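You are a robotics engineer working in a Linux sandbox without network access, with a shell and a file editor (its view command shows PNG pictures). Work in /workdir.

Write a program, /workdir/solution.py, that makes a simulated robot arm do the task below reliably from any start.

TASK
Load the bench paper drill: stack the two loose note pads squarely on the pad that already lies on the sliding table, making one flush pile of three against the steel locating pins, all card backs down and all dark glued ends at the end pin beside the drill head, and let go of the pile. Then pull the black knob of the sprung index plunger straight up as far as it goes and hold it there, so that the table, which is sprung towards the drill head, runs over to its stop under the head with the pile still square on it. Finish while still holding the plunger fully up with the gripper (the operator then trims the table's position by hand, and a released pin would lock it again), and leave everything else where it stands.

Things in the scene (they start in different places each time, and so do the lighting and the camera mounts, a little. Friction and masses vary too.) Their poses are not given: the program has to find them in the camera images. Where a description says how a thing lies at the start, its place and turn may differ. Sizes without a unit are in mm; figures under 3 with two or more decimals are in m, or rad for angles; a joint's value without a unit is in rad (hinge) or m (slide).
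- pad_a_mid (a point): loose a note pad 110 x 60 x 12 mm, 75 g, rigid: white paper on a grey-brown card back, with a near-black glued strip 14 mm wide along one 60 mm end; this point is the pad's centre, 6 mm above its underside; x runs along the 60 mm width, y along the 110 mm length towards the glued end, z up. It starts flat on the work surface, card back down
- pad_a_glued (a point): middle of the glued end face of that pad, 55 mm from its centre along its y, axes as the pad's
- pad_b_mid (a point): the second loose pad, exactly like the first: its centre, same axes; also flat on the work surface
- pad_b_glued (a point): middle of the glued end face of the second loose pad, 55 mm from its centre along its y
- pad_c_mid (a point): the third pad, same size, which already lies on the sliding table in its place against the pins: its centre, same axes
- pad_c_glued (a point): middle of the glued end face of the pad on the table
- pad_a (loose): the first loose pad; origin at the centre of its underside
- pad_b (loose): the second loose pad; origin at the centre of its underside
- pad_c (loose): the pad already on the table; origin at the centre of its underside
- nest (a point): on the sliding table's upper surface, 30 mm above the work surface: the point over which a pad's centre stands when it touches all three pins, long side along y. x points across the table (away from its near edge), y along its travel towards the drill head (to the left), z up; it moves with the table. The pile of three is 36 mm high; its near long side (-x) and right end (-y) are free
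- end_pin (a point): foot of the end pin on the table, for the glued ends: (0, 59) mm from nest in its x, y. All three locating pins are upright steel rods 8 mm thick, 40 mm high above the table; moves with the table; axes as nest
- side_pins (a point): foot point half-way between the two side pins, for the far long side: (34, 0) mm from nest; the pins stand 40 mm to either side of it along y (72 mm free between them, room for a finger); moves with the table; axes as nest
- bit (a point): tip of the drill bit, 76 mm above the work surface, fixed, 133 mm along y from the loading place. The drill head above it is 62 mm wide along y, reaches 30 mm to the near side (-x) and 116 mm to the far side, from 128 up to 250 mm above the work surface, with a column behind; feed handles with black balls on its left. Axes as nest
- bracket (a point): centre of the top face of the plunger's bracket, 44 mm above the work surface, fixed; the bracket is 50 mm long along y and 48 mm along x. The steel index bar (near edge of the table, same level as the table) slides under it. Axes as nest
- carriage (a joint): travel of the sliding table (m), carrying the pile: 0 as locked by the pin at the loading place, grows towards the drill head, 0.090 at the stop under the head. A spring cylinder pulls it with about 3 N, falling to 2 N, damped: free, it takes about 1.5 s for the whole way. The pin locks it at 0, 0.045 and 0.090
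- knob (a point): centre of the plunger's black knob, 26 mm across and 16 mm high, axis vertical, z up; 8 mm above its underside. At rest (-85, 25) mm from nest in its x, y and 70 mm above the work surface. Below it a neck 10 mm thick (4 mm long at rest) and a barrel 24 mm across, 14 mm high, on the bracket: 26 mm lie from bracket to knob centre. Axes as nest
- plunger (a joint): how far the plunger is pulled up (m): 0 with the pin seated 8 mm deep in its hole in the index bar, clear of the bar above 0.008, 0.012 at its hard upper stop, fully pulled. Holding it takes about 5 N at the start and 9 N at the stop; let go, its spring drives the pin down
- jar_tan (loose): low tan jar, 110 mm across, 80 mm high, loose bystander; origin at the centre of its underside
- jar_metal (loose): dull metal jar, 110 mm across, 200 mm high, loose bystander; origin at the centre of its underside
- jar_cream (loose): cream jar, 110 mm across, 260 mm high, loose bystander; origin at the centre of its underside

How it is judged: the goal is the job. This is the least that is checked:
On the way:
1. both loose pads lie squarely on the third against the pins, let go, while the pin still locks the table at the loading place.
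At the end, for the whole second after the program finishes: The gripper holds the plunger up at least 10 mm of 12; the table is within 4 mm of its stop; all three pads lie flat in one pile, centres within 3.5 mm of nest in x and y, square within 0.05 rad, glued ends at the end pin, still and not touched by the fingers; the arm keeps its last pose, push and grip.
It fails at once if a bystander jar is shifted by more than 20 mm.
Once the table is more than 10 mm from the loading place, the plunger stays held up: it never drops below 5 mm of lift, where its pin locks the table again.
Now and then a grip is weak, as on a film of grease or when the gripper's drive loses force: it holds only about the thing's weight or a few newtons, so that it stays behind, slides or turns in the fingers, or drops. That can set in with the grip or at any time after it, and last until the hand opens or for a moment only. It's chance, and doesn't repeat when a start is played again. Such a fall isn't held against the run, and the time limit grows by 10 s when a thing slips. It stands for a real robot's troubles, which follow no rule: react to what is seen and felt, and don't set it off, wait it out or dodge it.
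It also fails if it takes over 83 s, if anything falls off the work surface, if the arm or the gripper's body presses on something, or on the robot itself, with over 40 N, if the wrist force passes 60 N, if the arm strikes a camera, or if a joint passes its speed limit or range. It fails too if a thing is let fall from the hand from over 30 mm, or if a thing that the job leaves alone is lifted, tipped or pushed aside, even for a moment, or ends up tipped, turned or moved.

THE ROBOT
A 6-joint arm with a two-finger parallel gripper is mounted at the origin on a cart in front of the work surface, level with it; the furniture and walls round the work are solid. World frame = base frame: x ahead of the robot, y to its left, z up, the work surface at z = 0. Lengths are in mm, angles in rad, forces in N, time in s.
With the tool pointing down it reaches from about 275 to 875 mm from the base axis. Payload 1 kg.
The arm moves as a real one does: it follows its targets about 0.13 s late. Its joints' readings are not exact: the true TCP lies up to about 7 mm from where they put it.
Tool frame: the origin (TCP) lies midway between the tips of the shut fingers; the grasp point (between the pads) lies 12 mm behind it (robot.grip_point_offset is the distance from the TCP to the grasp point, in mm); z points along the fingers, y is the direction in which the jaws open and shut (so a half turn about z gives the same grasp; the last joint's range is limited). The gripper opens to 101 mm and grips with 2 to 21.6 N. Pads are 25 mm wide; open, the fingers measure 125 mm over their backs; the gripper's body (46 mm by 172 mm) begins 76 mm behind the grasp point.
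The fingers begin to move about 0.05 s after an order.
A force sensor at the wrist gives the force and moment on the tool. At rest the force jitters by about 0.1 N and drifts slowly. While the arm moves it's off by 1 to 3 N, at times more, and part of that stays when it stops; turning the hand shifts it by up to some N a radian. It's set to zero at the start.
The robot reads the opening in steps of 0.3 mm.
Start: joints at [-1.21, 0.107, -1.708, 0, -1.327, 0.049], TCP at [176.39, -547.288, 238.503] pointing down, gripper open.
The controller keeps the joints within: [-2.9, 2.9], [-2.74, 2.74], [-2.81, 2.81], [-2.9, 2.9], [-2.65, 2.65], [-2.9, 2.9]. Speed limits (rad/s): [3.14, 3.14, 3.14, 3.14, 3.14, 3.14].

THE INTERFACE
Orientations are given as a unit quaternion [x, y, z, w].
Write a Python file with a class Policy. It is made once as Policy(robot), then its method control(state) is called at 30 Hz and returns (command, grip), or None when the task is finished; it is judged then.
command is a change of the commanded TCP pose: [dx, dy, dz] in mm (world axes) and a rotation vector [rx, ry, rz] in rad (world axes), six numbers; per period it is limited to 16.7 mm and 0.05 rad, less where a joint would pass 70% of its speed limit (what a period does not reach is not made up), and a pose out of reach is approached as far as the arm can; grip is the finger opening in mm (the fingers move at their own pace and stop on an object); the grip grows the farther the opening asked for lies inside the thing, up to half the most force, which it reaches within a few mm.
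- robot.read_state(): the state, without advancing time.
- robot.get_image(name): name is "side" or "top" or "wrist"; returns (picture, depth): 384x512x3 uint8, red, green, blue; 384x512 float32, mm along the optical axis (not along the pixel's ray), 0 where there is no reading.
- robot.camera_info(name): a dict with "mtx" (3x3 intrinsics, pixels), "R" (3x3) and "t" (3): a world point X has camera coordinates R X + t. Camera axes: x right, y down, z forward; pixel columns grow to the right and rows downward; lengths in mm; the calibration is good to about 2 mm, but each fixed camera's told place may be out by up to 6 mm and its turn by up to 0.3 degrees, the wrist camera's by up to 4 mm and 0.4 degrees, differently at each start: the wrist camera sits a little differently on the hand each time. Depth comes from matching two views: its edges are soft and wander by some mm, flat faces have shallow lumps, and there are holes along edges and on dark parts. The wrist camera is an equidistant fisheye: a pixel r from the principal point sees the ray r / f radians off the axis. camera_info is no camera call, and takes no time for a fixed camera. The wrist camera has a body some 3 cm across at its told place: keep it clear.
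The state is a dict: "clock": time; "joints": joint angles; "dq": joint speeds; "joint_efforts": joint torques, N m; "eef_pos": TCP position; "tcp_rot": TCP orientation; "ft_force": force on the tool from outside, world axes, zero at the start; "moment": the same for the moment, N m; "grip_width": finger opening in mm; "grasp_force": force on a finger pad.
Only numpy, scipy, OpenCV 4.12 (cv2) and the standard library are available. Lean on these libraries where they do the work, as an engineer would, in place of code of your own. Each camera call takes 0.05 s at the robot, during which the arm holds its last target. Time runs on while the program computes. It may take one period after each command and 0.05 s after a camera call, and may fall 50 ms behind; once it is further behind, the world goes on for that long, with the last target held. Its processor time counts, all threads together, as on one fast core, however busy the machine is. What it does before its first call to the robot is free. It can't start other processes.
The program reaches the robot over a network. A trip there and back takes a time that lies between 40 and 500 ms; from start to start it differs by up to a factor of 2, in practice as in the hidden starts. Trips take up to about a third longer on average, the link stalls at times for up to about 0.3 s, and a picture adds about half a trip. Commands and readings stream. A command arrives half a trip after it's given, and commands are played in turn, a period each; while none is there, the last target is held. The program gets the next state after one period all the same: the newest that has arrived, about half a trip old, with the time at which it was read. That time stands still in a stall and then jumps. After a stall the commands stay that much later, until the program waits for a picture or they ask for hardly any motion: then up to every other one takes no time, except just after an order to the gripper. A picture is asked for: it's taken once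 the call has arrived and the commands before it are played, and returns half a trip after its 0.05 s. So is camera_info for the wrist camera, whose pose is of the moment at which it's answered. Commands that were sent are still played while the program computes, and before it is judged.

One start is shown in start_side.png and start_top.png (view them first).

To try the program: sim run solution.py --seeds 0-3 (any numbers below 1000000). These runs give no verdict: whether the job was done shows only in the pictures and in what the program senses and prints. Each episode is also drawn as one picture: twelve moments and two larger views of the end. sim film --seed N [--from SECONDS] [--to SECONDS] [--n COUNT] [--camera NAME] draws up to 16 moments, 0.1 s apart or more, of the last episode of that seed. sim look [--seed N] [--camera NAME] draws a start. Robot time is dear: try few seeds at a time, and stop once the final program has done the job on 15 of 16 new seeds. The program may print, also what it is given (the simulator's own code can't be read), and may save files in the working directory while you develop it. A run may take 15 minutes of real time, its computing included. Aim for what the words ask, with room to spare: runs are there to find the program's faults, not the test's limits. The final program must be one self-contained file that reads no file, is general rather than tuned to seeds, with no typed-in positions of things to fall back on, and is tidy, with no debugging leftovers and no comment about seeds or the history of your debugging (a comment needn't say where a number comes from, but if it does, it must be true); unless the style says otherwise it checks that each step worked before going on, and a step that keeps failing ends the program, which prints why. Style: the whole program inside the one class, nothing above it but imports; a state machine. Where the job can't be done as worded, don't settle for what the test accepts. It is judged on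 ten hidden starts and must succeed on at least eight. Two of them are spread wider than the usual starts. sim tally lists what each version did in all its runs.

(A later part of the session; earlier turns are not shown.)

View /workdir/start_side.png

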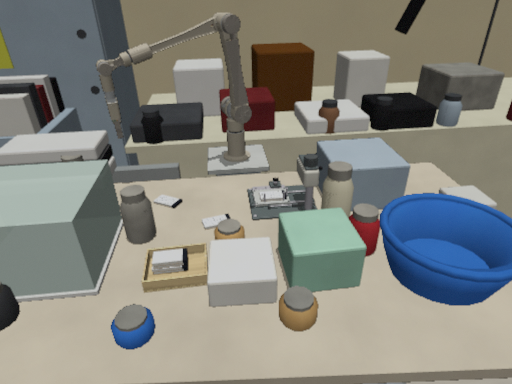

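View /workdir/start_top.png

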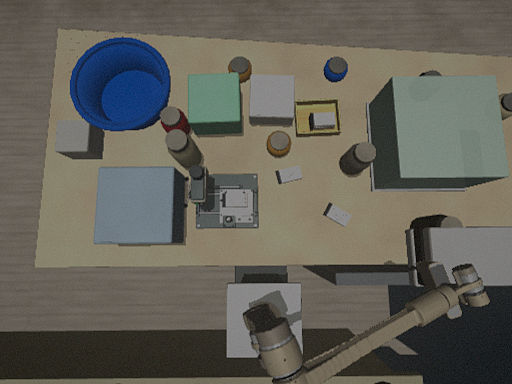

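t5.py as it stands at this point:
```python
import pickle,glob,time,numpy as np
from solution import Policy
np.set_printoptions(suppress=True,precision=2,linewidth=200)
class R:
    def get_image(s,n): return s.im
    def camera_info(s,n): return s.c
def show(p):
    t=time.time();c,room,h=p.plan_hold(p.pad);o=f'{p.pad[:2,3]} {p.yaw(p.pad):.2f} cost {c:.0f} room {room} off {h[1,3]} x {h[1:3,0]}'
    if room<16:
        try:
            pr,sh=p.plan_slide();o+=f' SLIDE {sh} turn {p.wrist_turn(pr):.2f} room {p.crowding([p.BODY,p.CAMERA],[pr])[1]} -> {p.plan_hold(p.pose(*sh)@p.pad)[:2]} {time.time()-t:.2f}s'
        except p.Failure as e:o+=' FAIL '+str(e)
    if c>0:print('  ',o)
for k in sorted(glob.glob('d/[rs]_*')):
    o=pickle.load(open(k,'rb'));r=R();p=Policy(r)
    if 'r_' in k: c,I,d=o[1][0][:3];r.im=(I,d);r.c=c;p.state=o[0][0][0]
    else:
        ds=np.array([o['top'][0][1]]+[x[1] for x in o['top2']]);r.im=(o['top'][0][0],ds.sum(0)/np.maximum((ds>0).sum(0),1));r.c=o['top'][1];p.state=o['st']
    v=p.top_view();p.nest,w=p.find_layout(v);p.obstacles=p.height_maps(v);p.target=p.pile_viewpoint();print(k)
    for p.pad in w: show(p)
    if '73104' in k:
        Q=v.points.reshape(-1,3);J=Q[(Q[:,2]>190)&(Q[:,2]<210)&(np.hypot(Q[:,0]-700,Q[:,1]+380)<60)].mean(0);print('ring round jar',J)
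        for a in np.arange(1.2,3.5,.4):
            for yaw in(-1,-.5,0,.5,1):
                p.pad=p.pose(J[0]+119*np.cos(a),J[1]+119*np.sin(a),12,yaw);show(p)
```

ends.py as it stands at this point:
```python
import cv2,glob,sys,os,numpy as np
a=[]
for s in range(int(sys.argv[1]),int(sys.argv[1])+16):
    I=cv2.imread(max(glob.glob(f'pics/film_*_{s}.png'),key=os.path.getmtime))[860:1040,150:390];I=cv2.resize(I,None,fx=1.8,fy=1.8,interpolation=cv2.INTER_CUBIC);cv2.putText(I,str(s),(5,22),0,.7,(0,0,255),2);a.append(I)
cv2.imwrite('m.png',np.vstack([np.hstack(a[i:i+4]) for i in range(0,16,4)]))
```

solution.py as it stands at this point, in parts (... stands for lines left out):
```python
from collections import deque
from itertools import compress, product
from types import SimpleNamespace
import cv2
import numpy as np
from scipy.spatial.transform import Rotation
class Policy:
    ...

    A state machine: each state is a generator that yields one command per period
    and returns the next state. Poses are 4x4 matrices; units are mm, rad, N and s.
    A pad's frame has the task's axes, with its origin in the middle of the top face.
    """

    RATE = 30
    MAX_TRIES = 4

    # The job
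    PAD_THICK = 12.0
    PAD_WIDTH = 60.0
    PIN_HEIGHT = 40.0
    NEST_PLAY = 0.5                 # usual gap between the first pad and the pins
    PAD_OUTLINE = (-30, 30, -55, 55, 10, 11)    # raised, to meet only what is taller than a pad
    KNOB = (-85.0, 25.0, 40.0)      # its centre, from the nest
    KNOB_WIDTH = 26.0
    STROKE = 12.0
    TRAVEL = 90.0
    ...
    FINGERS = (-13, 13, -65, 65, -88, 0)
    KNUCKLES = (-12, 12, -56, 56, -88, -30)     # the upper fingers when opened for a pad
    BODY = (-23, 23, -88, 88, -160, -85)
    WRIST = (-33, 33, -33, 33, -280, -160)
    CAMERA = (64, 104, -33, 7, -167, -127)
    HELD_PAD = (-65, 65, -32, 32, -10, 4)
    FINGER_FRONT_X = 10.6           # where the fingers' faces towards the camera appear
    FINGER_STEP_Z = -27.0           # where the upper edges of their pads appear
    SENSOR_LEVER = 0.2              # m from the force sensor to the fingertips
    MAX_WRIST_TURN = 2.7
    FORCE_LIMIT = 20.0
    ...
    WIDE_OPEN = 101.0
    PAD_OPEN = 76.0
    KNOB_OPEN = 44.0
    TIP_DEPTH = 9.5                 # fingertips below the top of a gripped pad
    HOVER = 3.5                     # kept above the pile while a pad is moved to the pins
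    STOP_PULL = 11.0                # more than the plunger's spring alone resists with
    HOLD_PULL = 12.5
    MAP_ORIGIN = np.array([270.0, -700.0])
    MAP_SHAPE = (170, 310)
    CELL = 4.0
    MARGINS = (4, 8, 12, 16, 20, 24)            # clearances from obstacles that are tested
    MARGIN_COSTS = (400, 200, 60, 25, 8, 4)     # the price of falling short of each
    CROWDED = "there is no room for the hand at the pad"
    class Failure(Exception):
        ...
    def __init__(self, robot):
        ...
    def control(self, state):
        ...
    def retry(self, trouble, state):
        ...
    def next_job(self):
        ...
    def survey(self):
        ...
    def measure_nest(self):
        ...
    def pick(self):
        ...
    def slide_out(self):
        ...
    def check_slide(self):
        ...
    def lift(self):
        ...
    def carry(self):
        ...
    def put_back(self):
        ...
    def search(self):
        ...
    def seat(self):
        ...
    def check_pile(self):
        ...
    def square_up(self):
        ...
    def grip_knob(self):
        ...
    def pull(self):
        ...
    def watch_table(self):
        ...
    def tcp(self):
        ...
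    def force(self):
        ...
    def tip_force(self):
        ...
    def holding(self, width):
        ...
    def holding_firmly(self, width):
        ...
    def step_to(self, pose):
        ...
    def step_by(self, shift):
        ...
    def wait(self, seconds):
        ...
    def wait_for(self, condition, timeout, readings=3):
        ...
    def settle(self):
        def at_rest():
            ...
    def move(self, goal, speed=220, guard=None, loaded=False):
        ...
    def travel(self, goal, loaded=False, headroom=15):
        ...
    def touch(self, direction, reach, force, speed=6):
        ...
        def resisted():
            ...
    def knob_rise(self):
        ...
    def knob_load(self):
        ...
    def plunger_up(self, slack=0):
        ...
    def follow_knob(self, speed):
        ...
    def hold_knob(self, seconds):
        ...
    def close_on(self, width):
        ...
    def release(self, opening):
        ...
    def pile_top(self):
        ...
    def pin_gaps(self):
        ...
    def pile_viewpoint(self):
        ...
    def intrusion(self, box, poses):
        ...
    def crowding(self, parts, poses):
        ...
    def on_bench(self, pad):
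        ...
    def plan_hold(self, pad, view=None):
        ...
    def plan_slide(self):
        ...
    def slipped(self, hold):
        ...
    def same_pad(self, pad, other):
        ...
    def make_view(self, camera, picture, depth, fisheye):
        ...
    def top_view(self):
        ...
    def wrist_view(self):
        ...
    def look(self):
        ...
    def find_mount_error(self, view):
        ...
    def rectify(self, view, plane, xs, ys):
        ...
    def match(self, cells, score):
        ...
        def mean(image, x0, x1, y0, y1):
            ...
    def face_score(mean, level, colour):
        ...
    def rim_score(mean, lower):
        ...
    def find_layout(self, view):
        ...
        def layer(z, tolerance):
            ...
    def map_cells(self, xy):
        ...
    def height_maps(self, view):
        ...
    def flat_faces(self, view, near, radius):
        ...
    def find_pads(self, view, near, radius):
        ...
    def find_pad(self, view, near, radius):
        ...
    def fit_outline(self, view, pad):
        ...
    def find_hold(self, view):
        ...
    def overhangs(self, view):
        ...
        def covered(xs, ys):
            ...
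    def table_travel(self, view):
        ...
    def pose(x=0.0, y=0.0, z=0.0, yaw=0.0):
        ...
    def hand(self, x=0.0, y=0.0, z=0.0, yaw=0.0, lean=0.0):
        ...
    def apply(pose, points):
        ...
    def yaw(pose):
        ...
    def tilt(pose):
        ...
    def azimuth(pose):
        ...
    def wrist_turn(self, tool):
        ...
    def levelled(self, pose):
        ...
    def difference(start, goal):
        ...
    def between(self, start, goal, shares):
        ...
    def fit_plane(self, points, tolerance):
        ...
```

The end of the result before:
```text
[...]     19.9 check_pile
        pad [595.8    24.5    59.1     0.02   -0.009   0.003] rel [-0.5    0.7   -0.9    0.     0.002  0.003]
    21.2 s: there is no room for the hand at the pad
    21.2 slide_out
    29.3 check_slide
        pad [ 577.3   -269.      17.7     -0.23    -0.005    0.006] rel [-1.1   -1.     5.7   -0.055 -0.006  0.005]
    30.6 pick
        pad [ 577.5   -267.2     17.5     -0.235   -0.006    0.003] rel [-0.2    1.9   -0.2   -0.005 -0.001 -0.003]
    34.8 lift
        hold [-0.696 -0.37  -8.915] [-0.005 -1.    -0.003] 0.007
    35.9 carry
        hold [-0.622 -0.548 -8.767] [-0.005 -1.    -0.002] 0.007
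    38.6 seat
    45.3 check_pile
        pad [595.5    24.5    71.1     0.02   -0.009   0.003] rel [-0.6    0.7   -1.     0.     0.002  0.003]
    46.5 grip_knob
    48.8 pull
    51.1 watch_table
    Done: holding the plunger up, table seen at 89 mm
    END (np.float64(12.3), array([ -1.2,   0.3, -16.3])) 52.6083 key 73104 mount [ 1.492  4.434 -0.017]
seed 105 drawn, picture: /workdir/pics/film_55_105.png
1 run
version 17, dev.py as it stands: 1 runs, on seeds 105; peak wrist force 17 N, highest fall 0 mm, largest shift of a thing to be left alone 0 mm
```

```bash
cd /workdir; for s in $(seq 200 271); do sim look --seed $s --camera top; done > l.txt; python3 -c "
import cv2,numpy as np
a=[cv2.resize(cv2.imread(l.split()[1])[125:245,235:395],None,fx=1.35,fy=1.35,interpolation=cv2.INTER_CUBIC) for l in open('l.txt')]
for i,x in enumerate(a): cv2.putText(x,str(i+200),(5,155),0,.55,(0,0,255),2)
cv2.imwrite('m.png',np.vstack([np.hstack(a[i:i+8]) for i in range(0,72,8)]))"
```

View /workdir/m.png

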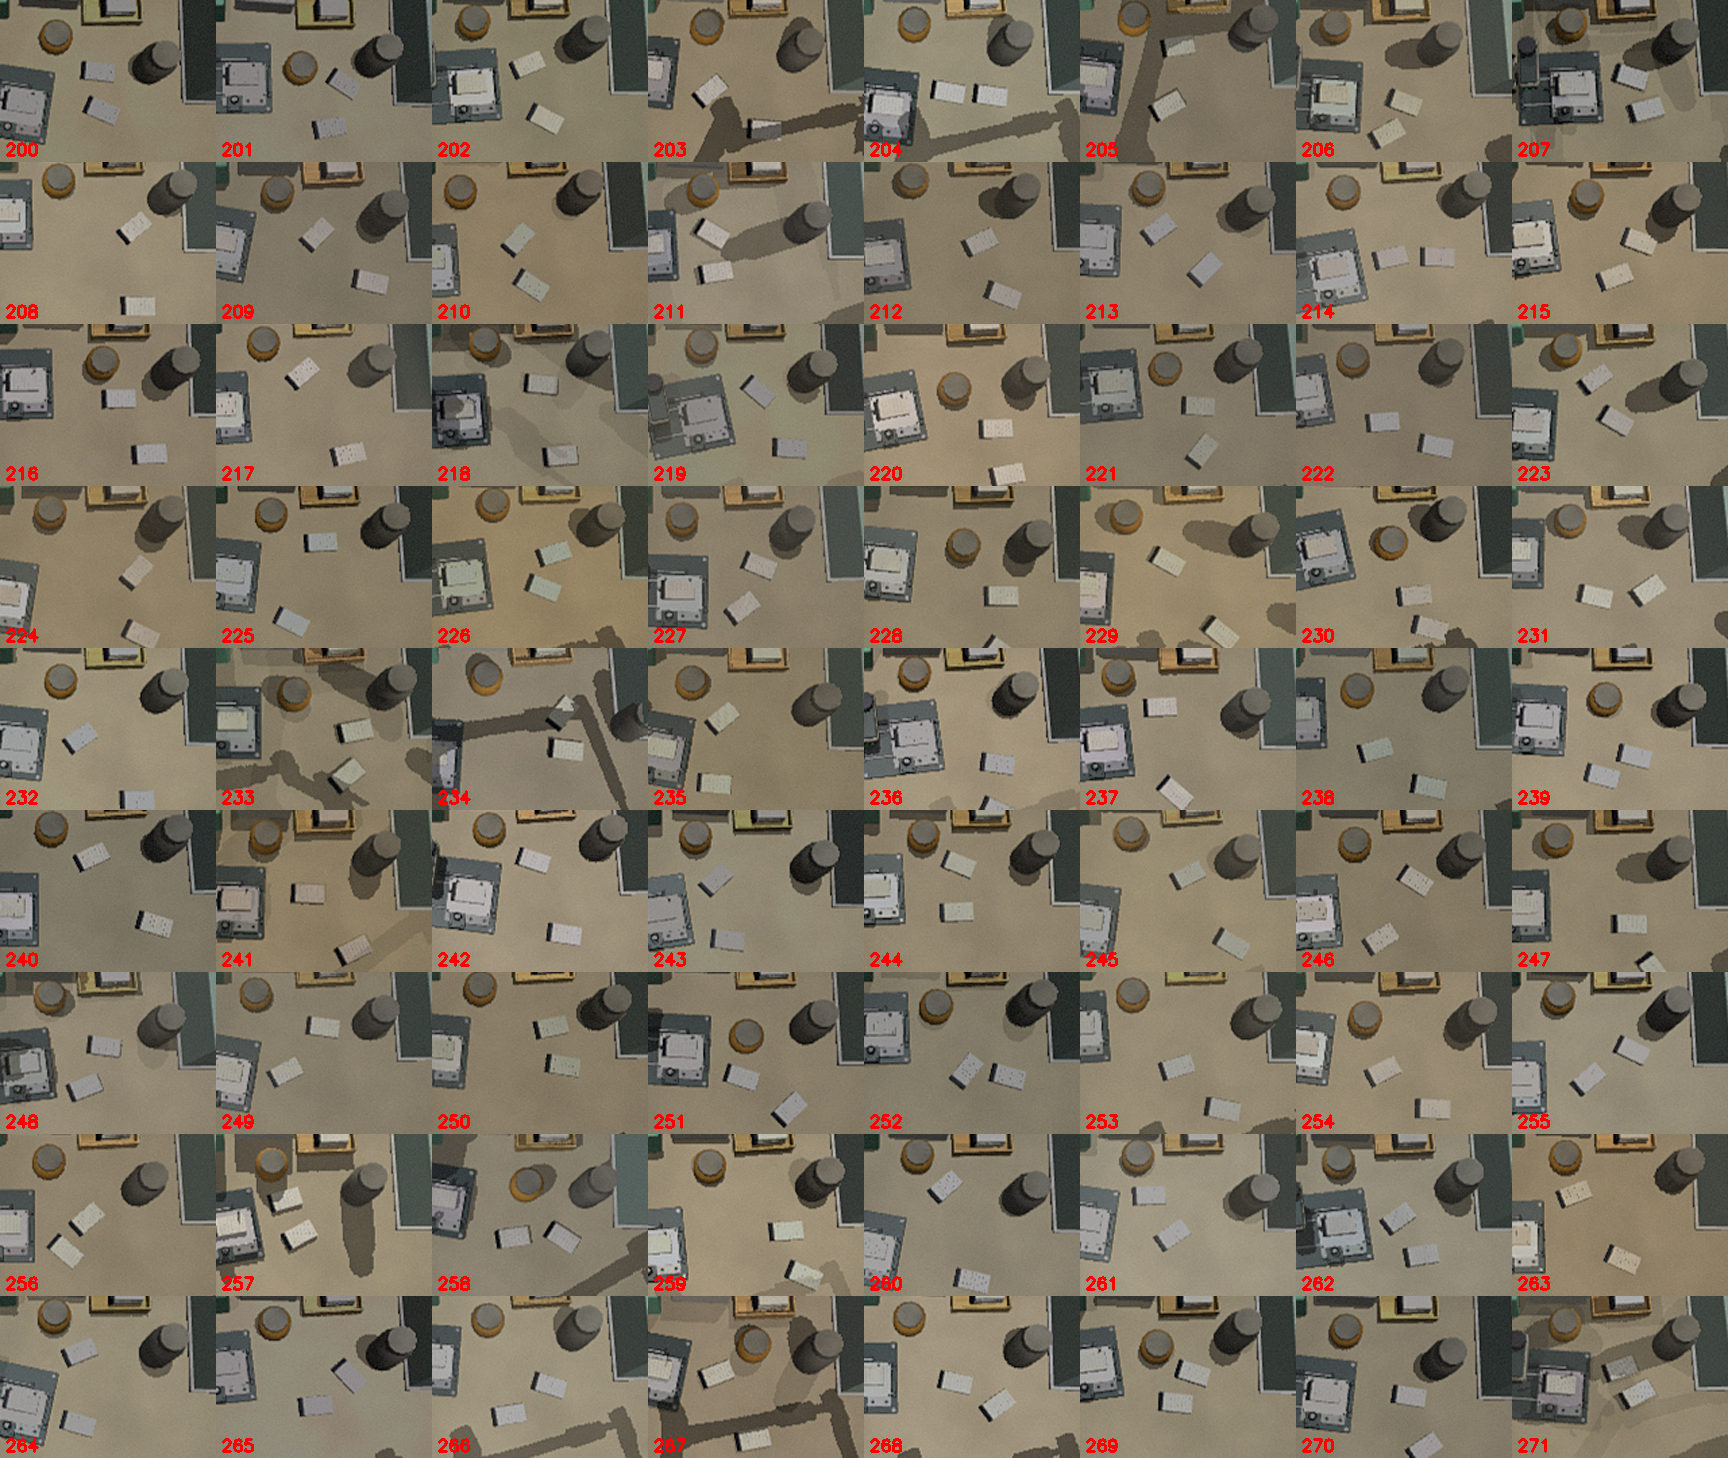

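```bash
cd /workdir; sim run dev.py --seeds 201,215,247,257,265 | grep -vE "touch|drawn"; sim tally dev.py | tail -1;  OMP_NUM_THREADS=1 python3 t5.py | grep -A2 "r_" | grep -B1 cost
```

```text
seed 201: ran (61.79 s, 0.53 s of it while the program computed)
  peaks (forces smoothed over 0.04 s; joint_speed as a share of its limit): {'wrist_N': 19.11, 'joint_speed': 0.56}
  printed:
    0.0 measure_nest
        pad [625.6    29.4    45.6     0.044  -0.003  -0.001] rel [-0.4    1.4    3.6    0.044 -0.003 -0.001]
    5.3 pick
        pad [ 463.7   -272.3     15.2      0.211   -0.002    0.004] rel [-3.9   -5.4    3.2   -0.051 -0.001  0.004]
    9.9 lift
        hold [ 0.534 -0.786 -8.213] [ 0.004 -1.    -0.003] -0.002
    11.1 carry
        hold [ 0.67  -0.901 -8.033] [-0.    -1.    -0.003] -0.001
    14.2 seat
    21.2 check_pile
        pad [626.3    29.     57.      0.048  -0.003  -0.   ] rel [ 0.2   -0.9   -0.5    0.004 -0.     0.001]
    22.7 s: there is no room for the hand at the pad
    22.7 slide_out
    33.0 check_slide
        pad [ 563.9   -292.4     15.9     -0.563   -0.008    0.005] rel [-2.6   -7.1    3.9    0.048 -0.009 -0.001]
    34.3 pick
        pad [ 562.6   -289.8     15.9     -0.563   -0.005    0.002] rel [-2.5    1.5   -0.    -0.     0.004 -0.   ]
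    41.6 lift
        hold [ 0.75  -0.139 -8.502] [ 0.001 -1.     0.001] 0.002
    42.7 carry
        hold [ 0.793 -0.223 -8.488] [ 0. -1.  0.] 0.002
    45.9 seat
    52.5 check_pile
        pad [626.1    30.     69.2     0.047  -0.002   0.   ] rel [ 0.2    0.1   -0.3    0.003  0.001  0.001]
    54.0 grip_knob
    56.3 pull
    58.9 watch_table
    Done: holding the plunger up, table seen at 88 mm
    END (np.float64(12.3), array([ -0.6,  -0.1, -17.7])) 60.3833 key 6657 mount [ 0.046 -1.046  0.337]
seed 215: ran (48.42 s, 0.26 s of it while the program computed)
  peaks (forces smoothed over 0.04 s; joint_speed as a share of its limit): {'wrist_N': 16.97, 'joint_speed': 0.29}
  printed:
    0.0 measure_nest
        pad [583.6    61.7    46.6     0.155  -0.009  -0.005] rel [ 5.8    1.2    4.6    0.067 -0.009 -0.005]
    5.0 pick
        pad [ 459.5   -231.5     16.2      0.385   -0.005   -0.002] rel [-5.    -0.1    4.2    0.036 -0.005 -0.001]
    9.6 lift
        hold [-0.144  0.033 -9.062] [-0. -1.  0.] 0.006
    10.9 carry
        hold [-0.096 -0.18  -9.052] [-0.001 -1.     0.001] 0.005
    13.7 seat
    20.8 check_pile
        pad [583.7    62.5    58.5     0.155  -0.01   -0.004] rel [-0.2    0.4   -0.1    0.001 -0.001  0.002]
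    22.5 pick
        pad [ 580.5   -313.7     16.7     -0.337   -0.007   -0.002] rel [-2.1   -5.     4.7    0.012 -0.006 -0.004]
    27.6 lift
        hold [ 0.017 11.979 -6.11 ] [ 0.002 -0.959  0.282] 0.006
    28.8 carry
        hold [-0.192 11.892 -6.253] [-0.003 -0.959  0.282] 0.006
    31.8 seat
    38.8 check_pile
        pad [583.4    62.3    70.2     0.147  -0.008  -0.004] rel [-0.4    0.2   -0.4   -0.007  0.001  0.001]
    40.5 grip_knob
    42.9 pull
    45.4 watch_table
    Done: holding the plunger up, table seen at 88 mm
    END (np.float64(12.2), array([ -1.5,   0.9, -16.4])) 46.975 key 10561 mount [1.428 0.377 1.316]
seed 247: ran (47.63 s, 0.15 s of it while the program computed)
  peaks (forces smoothed over 0.04 s; joint_speed as a share of its limit): {'wrist_N': 17.88, 'joint_speed': 0.3}
  printed:
    0.0 measure_nest
        pad [554.2    94.7    46.3     0.048  -0.006   0.001] rel [ 4.2   -1.3    4.3    0.048 -0.006  0.001]
    4.8 pick
        pad [ 494.9   -271.      15.9     -0.004   -0.004    0.005] rel [-3.8    1.9    3.9   -0.004 -0.004  0.005]
    9.4 lift
        hold [ 0.01  -0.274 -9.578] [-0.004 -1.    -0.005] 0.004
    10.5 carry
        hold [-0.228 -0.441 -9.679] [-0.001 -1.    -0.006] 0.005
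    13.4 seat
    20.5 check_pile
        pad [554.3    95.7    58.      0.052  -0.008   0.003] rel [-0.3    0.5   -0.3    0.004 -0.002  0.001]
    22.1 pick
        pad [ 344.6   -345.9     15.7     -0.932   -0.004    0.007] rel [-1.3    3.2    3.7    0.028 -0.008  0.001]
    27.3 lift
        hold [-0.07  -0.236 -9.206] [ 0.    -1.    -0.002] 0.006
    28.5 carry
        hold [-0.041 -0.407 -9.204] [ 0.    -1.    -0.002] 0.007
    31.8 seat
    38.5 check_pile
        pad [554.     95.4    69.8     0.048  -0.008   0.002] rel [-0.4    0.2   -0.5    0.    -0.003  0.001]
    39.9 grip_knob
    42.2 pull
    44.7 watch_table
    Done: holding the plunger up, table seen at 88 mm
    END (np.float64(12.2), array([ -1.1,  -0.9, -16.7])) 46.2167 key 26164 mount [ 3.157  1.339 -1.048]
seed 257: ran (52.35 s, 0.6 s of it while the program computed)
  peaks (forces smoothed over 0.04 s; joint_speed as a share of its limit): {'wrist_N': 17.43, 'joint_speed': 0.35}
  printed:
    0.0 measure_nest
        pad [558.7    78.1    46.3     0.187  -0.004   0.002] rel [ 5.     1.3    4.3    0.012 -0.004  0.003]
    5.0 s: there is no room for the hand at the pad
    5.0 slide_out
    11.4 check_slide
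        pad [619.    -95.2    16.7     0.286  -0.003   0.004] rel [-6.7   -1.1    4.7   -0.063 -0.002  0.005]
    12.8 pick
        pad [618.9   -95.     16.7     0.289  -0.003   0.006] rel [ 0.     0.1   -0.1    0.003  0.     0.002]
    16.3 lift
        hold [ 0.2   -0.366 -9.362] [-0.    -1.    -0.006] 0.001
    17.4 carry
        hold [ 0.014 -0.358 -9.593] [-0.    -1.    -0.006] 0.002
    19.7 seat
    26.8 check_pile
        pad [558.2    78.6    58.      0.187  -0.006   0.003] rel [-0.9    0.    -0.3   -0.    -0.002  0.001]
    28.4 pick
        pad [ 530.2   -158.7     16.1      0.496   -0.002    0.007] rel [-1.6   -0.7    4.1   -0.028  0.001  0.007]
    32.7 lift
        hold [ 0.03  -0.451 -9.412] [-0.    -1.    -0.006] -0.002
    33.9 carry
        hold [ 0.052 -0.329 -9.437] [-0.    -1.    -0.007] -0.001
    36.3 seat
    43.0 check_pile
        pad [558.1    78.7    69.9     0.187  -0.005   0.004] rel [-0.9    0.1   -0.4    0.    -0.001  0.001]
    44.5 grip_knob
    46.9 pull
    49.3 watch_table
    Done: holding the plunger up, table seen at 88 mm
    END (np.float64(12.2), array([ -1.3,  -0.3, -16.2])) 50.9167 key 32547 mount [-1.842  2.237 -1.903]
seed 265: ran (74.66 s, 0.68 s of it while the program computed)
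  peaks (forces smoothed over 0.04 s; joint_speed as a share of its limit): {'wrist_N': 19.03, 'joint_speed': 0.6}
  printed:
    0.0 measure_nest
        pad [632.1   118.3    46.4     0.103  -0.005  -0.003] rel [-1.7    2.4    4.4    0.016 -0.005 -0.002]
    5.9 pick
        pad [ 499.    -188.7     15.5      0.087   -0.003    0.001] rel [-2.1   -3.2    3.5   -0.087 -0.003  0.002]
    10.7 lift
    12.0 s: the pad slipped when lifted
    12.0 put_back
    12.9 pick
        pad [ 495.6   -188.      15.5      0.087   -0.004    0.002] rel [-3.3    1.    -0.     0.    -0.004  0.002]
    16.2 lift
    17.5 s: the pad slipped when lifted
    17.5 put_back
    18.4 pick
        pad [ 492.1   -187.7     15.5      0.087   -0.004    0.002] rel [-3.5    0.7   -0.    -0.    -0.004  0.002]
    21.7 lift
        hold [ 0.351 -0.208 -9.289] [-0.    -1.    -0.001] 0.001
    23.0 carry
        hold [ 0.25  -0.114 -9.234] [-0.005 -1.    -0.001] 0.002
    25.8 seat
    33.1 check_pile
        pad [632.5   119.4    58.1     0.103  -0.005  -0.001] rel [ 0.1    0.6   -0.4    0.     0.     0.002]
    34.8 s: there is no room for the hand at the pad
    34.8 slide_out
    44.8 check_slide
        pad [ 628.6   -257.2     16.6     -0.829   -0.007    0.006] rel [ 2.4   -9.7    4.6    0.043 -0.009 -0.001]
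    46.2 pick
        pad [ 628.7   -254.1     16.2     -0.825   -0.005    0.001] rel [-2.3    2.1   -0.3    0.004  0.004 -0.002]
    53.8 lift
        hold [ 0.264 -0.095 -9.329] [ 0.    -1.     0.003] 0.004
    55.0 carry
        hold [ 0.195  0.175 -9.414] [-0.    -1.     0.003] 0.004
    58.0 seat
    65.0 check_pile
        pad [632.    119.3    70.      0.107  -0.006  -0.001] rel [-0.3    0.6   -0.4    0.004 -0.     0.002]
    66.6 grip_knob
    69.1 pull
    71.6 watch_table
    Done: holding the plunger up, table seen at 88 mm
    END (np.float64(12.3), array([ -0.8,   0.1, -17.6])) 73.2083 key 55629 mount [ 1.603 -1.605 -0.099]
5 run
version 17, dev.py as it stands: 6 runs, on seeds 105,201,215,247,257,265; peak wrist force 19 N, highest fall 0 mm, largest shift of a thing to be left alone 0 mm
d/r_10561.pk
   [ 578. -312.] -0.35 cost 39 room 16 off 6.0 x [-0.96  0.28]
--
d/r_32547.pk
   [ 650. -112.] 0.35 cost 48 room 12 off 0.0 x [-0.96  0.28] SLIDE [-30.31  17.5    0.  ] turn -1.40 room 24 -> (np.float64(0.0), 24) 0.29s
--
d/r_48343.pk
   [ 606. -312.] 0.26 cost 6 room 24 off 0.0 x [-0.99  0.14]
d/r_55629.pk
   [ 606. -304.] -0.87 cost 720 room 0 off 0.0 x [-0.96  0.28] SLIDE [30.   51.96  0.  ] turn 2.04 room 24 -> (np.float64(0.0), 24) 0.62s
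d/r_6657.pk
   [ 622. -320.] -0.61 cost 774 room 0 off 20.0 x [-1.  0.] SLIDE [-51.96  30.     0.  ] turn 2.31 room 24 -> (np.float64(0.0), 24) 0.56s
d/r_73104.pk
   [ 614. -312.] -0.17 cost 101 room 12 off 20.0 x [-0.98  0.21] SLIDE [-30.    51.96   0.  ] turn -2.67 room 20 -> (np.float64(0.0), 24) 0.44s
--
d/r_7642.pk
   [ 598. -280.] 0.35 cost 8 room 24 off 0.0 x [-0.98  0.21]
```

```bash
cd /workdir; sed -i 's/MAX_TRIES = 4/MAX_TRIES = 5/' solution.py; sim run solution.py --seeds 300-307 | grep -vE "drawn|printed"; sim run solution.py --seeds 308-315 | grep -vE "drawn|printed"; sim tally solution.py | tail -1; python3 ends.py 300
```

View /workdir/m.png

```text
seed 300: ran (50.2 s, 0.15 s of it while the program computed)
  peaks (forces smoothed over 0.04 s; joint_speed as a share of its limit): {'wrist_N': 18.07, 'joint_speed': 0.33}
    26.6 s: the pad slipped when lifted
    Done: holding the plunger up, table seen at 88 mm
seed 301: ran (65.67 s, 0.19 s of it while the program computed)
  peaks (forces smoothed over 0.04 s; joint_speed as a share of its limit): {'wrist_N': 19.45, 'joint_speed': 0.25}
    22.0 s: the pile is not flush
    40.8 s: the pad slipped when lifted
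    Done: holding the plunger up, table seen at 88 mm
seed 302: ran (46.04 s, 0.14 s of it while the program computed)
  peaks (forces smoothed over 0.04 s; joint_speed as a share of its limit): {'wrist_N': 18.83, 'joint_speed': 0.37}
    Done: holding the plunger up, table seen at 88 mm
seed 303: ran (46.91 s, 0.19 s of it while the program computed)
  peaks (forces smoothed over 0.04 s; joint_speed as a share of its limit): {'wrist_N': 17.57, 'joint_speed': 0.41}
    Done: holding the plunger up, table seen at 89 mm
seed 304: ran (51.01 s, 0.12 s of it while the program computed)
  peaks (forces smoothed over 0.04 s; joint_speed as a share of its limit): {'wrist_N': 17.98, 'joint_speed': 0.28}
    Done: holding the plunger up, table seen at 88 mm
seed 305: ran (55.94 s, 0.15 s of it while the program computed)
  peaks (forces smoothed over 0.04 s; joint_speed as a share of its limit): {'wrist_N': 17.43, 'joint_speed': 0.3}
    26.8 s: the pad slipped when lifted
    41.8 s: the pile is not flush
    Done: holding the plunger up, table seen at 88 mm
seed 306: ran (46.29 s, 0.13 s of it while the program computed)
  peaks (forces smoothed over 0.04 s; joint_speed as a share of its limit): {'wrist_N': 17.7, 'joint_speed': 0.39}
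    Done: holding the plunger up, table seen at 88 mm
seed 307: ran (45.58 s, 0.14 s of it while the program computed)
  peaks (forces smoothed over 0.04 s; joint_speed as a share of its limit): {'wrist_N': 17.98, 'joint_speed': 0.46}
    Done: holding the plunger up, table seen at 90 mm
8 run
seed 308: ran (50.14 s, 0.21 s of it while the program computed)
  peaks (forces smoothed over 0.04 s; joint_speed as a share of its limit): {'wrist_N': 18.73, 'joint_speed': 0.3}
    Done: holding the plunger up, table seen at 89 mm
seed 309: ran (49.22 s, 0.21 s of it while the program computed)
  peaks (forces smoothed over 0.04 s; joint_speed as a share of its limit): {'wrist_N': 16.87, 'joint_speed': 0.54}
    Done: holding the plunger up, table seen at 88 mm
seed 310: ran (46.65 s, 0.14 s of it while the program computed)
  peaks (forces smoothed over 0.04 s; joint_speed as a share of its limit): {'wrist_N': 18.77, 'joint_speed': 0.29}
    Done: holding the plunger up, table seen at 88 mm
seed 311: ran (52.56 s, 0.17 s of it while the program computed)
  peaks (forces smoothed over 0.04 s; joint_speed as a share of its limit): {'wrist_N': 17.06, 'joint_speed': 0.43}
    11.0 s: the pad slipped when lifted
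    Done: holding the plunger up, table seen at 88 mm
seed 312: ran (46.21 s, 0.15 s of it while the program computed)
  peaks (forces smoothed over 0.04 s; joint_speed as a share of its limit): {'wrist_N': 18.87, 'joint_speed': 0.6}
    Done: holding the plunger up, table seen at 89 mm
seed 313: ran (45.61 s, 0.12 s of it while the program computed)
  peaks (forces smoothed over 0.04 s; joint_speed as a share of its limit): {'wrist_N': 16.65, 'joint_speed': 0.32}
    Done: holding the plunger up, table seen at 89 mm
seed 314: ran (46.36 s, 0.17 s of it while the program computed)
  peaks (forces smoothed over 0.04 s; joint_speed as a share of its limit): {'wrist_N': 17.61, 'joint_speed': 0.28}
    Done: holding the plunger up, table seen at 88 mm
seed 315: ran (47.96 s, 0.1 s of it while the program computed)
  peaks (forces smoothed over 0.04 s; joint_speed as a share of its limit): {'wrist_N': 17.08, 'joint_speed': 0.28}
    Done: holding the plunger up, table seen at 88 mm
8 run
version 18, solution.py as it stands: 16 runs, on seeds 300-315; peak wrist force 19 N, highest fall 0 mm, largest shift of a thing to be left alone 0 mm
```

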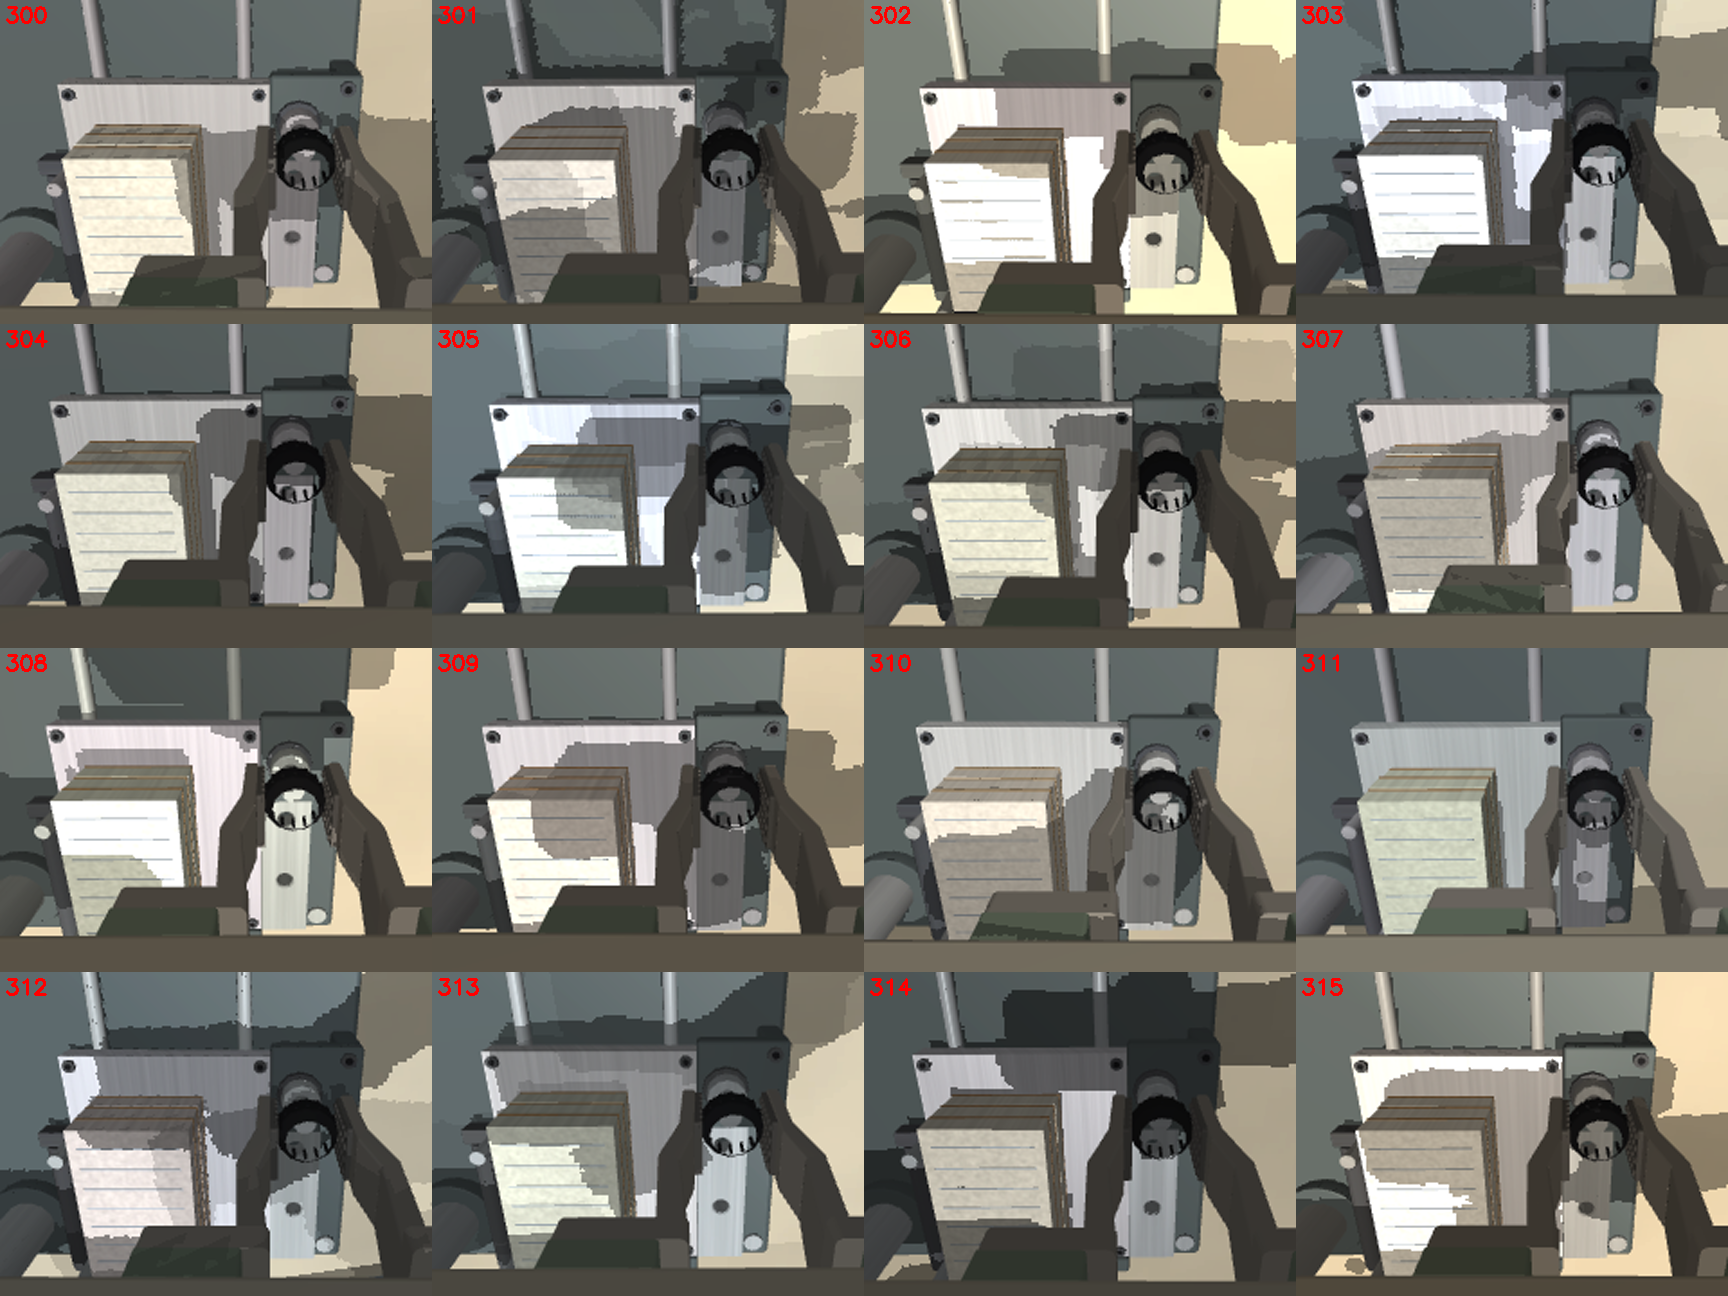

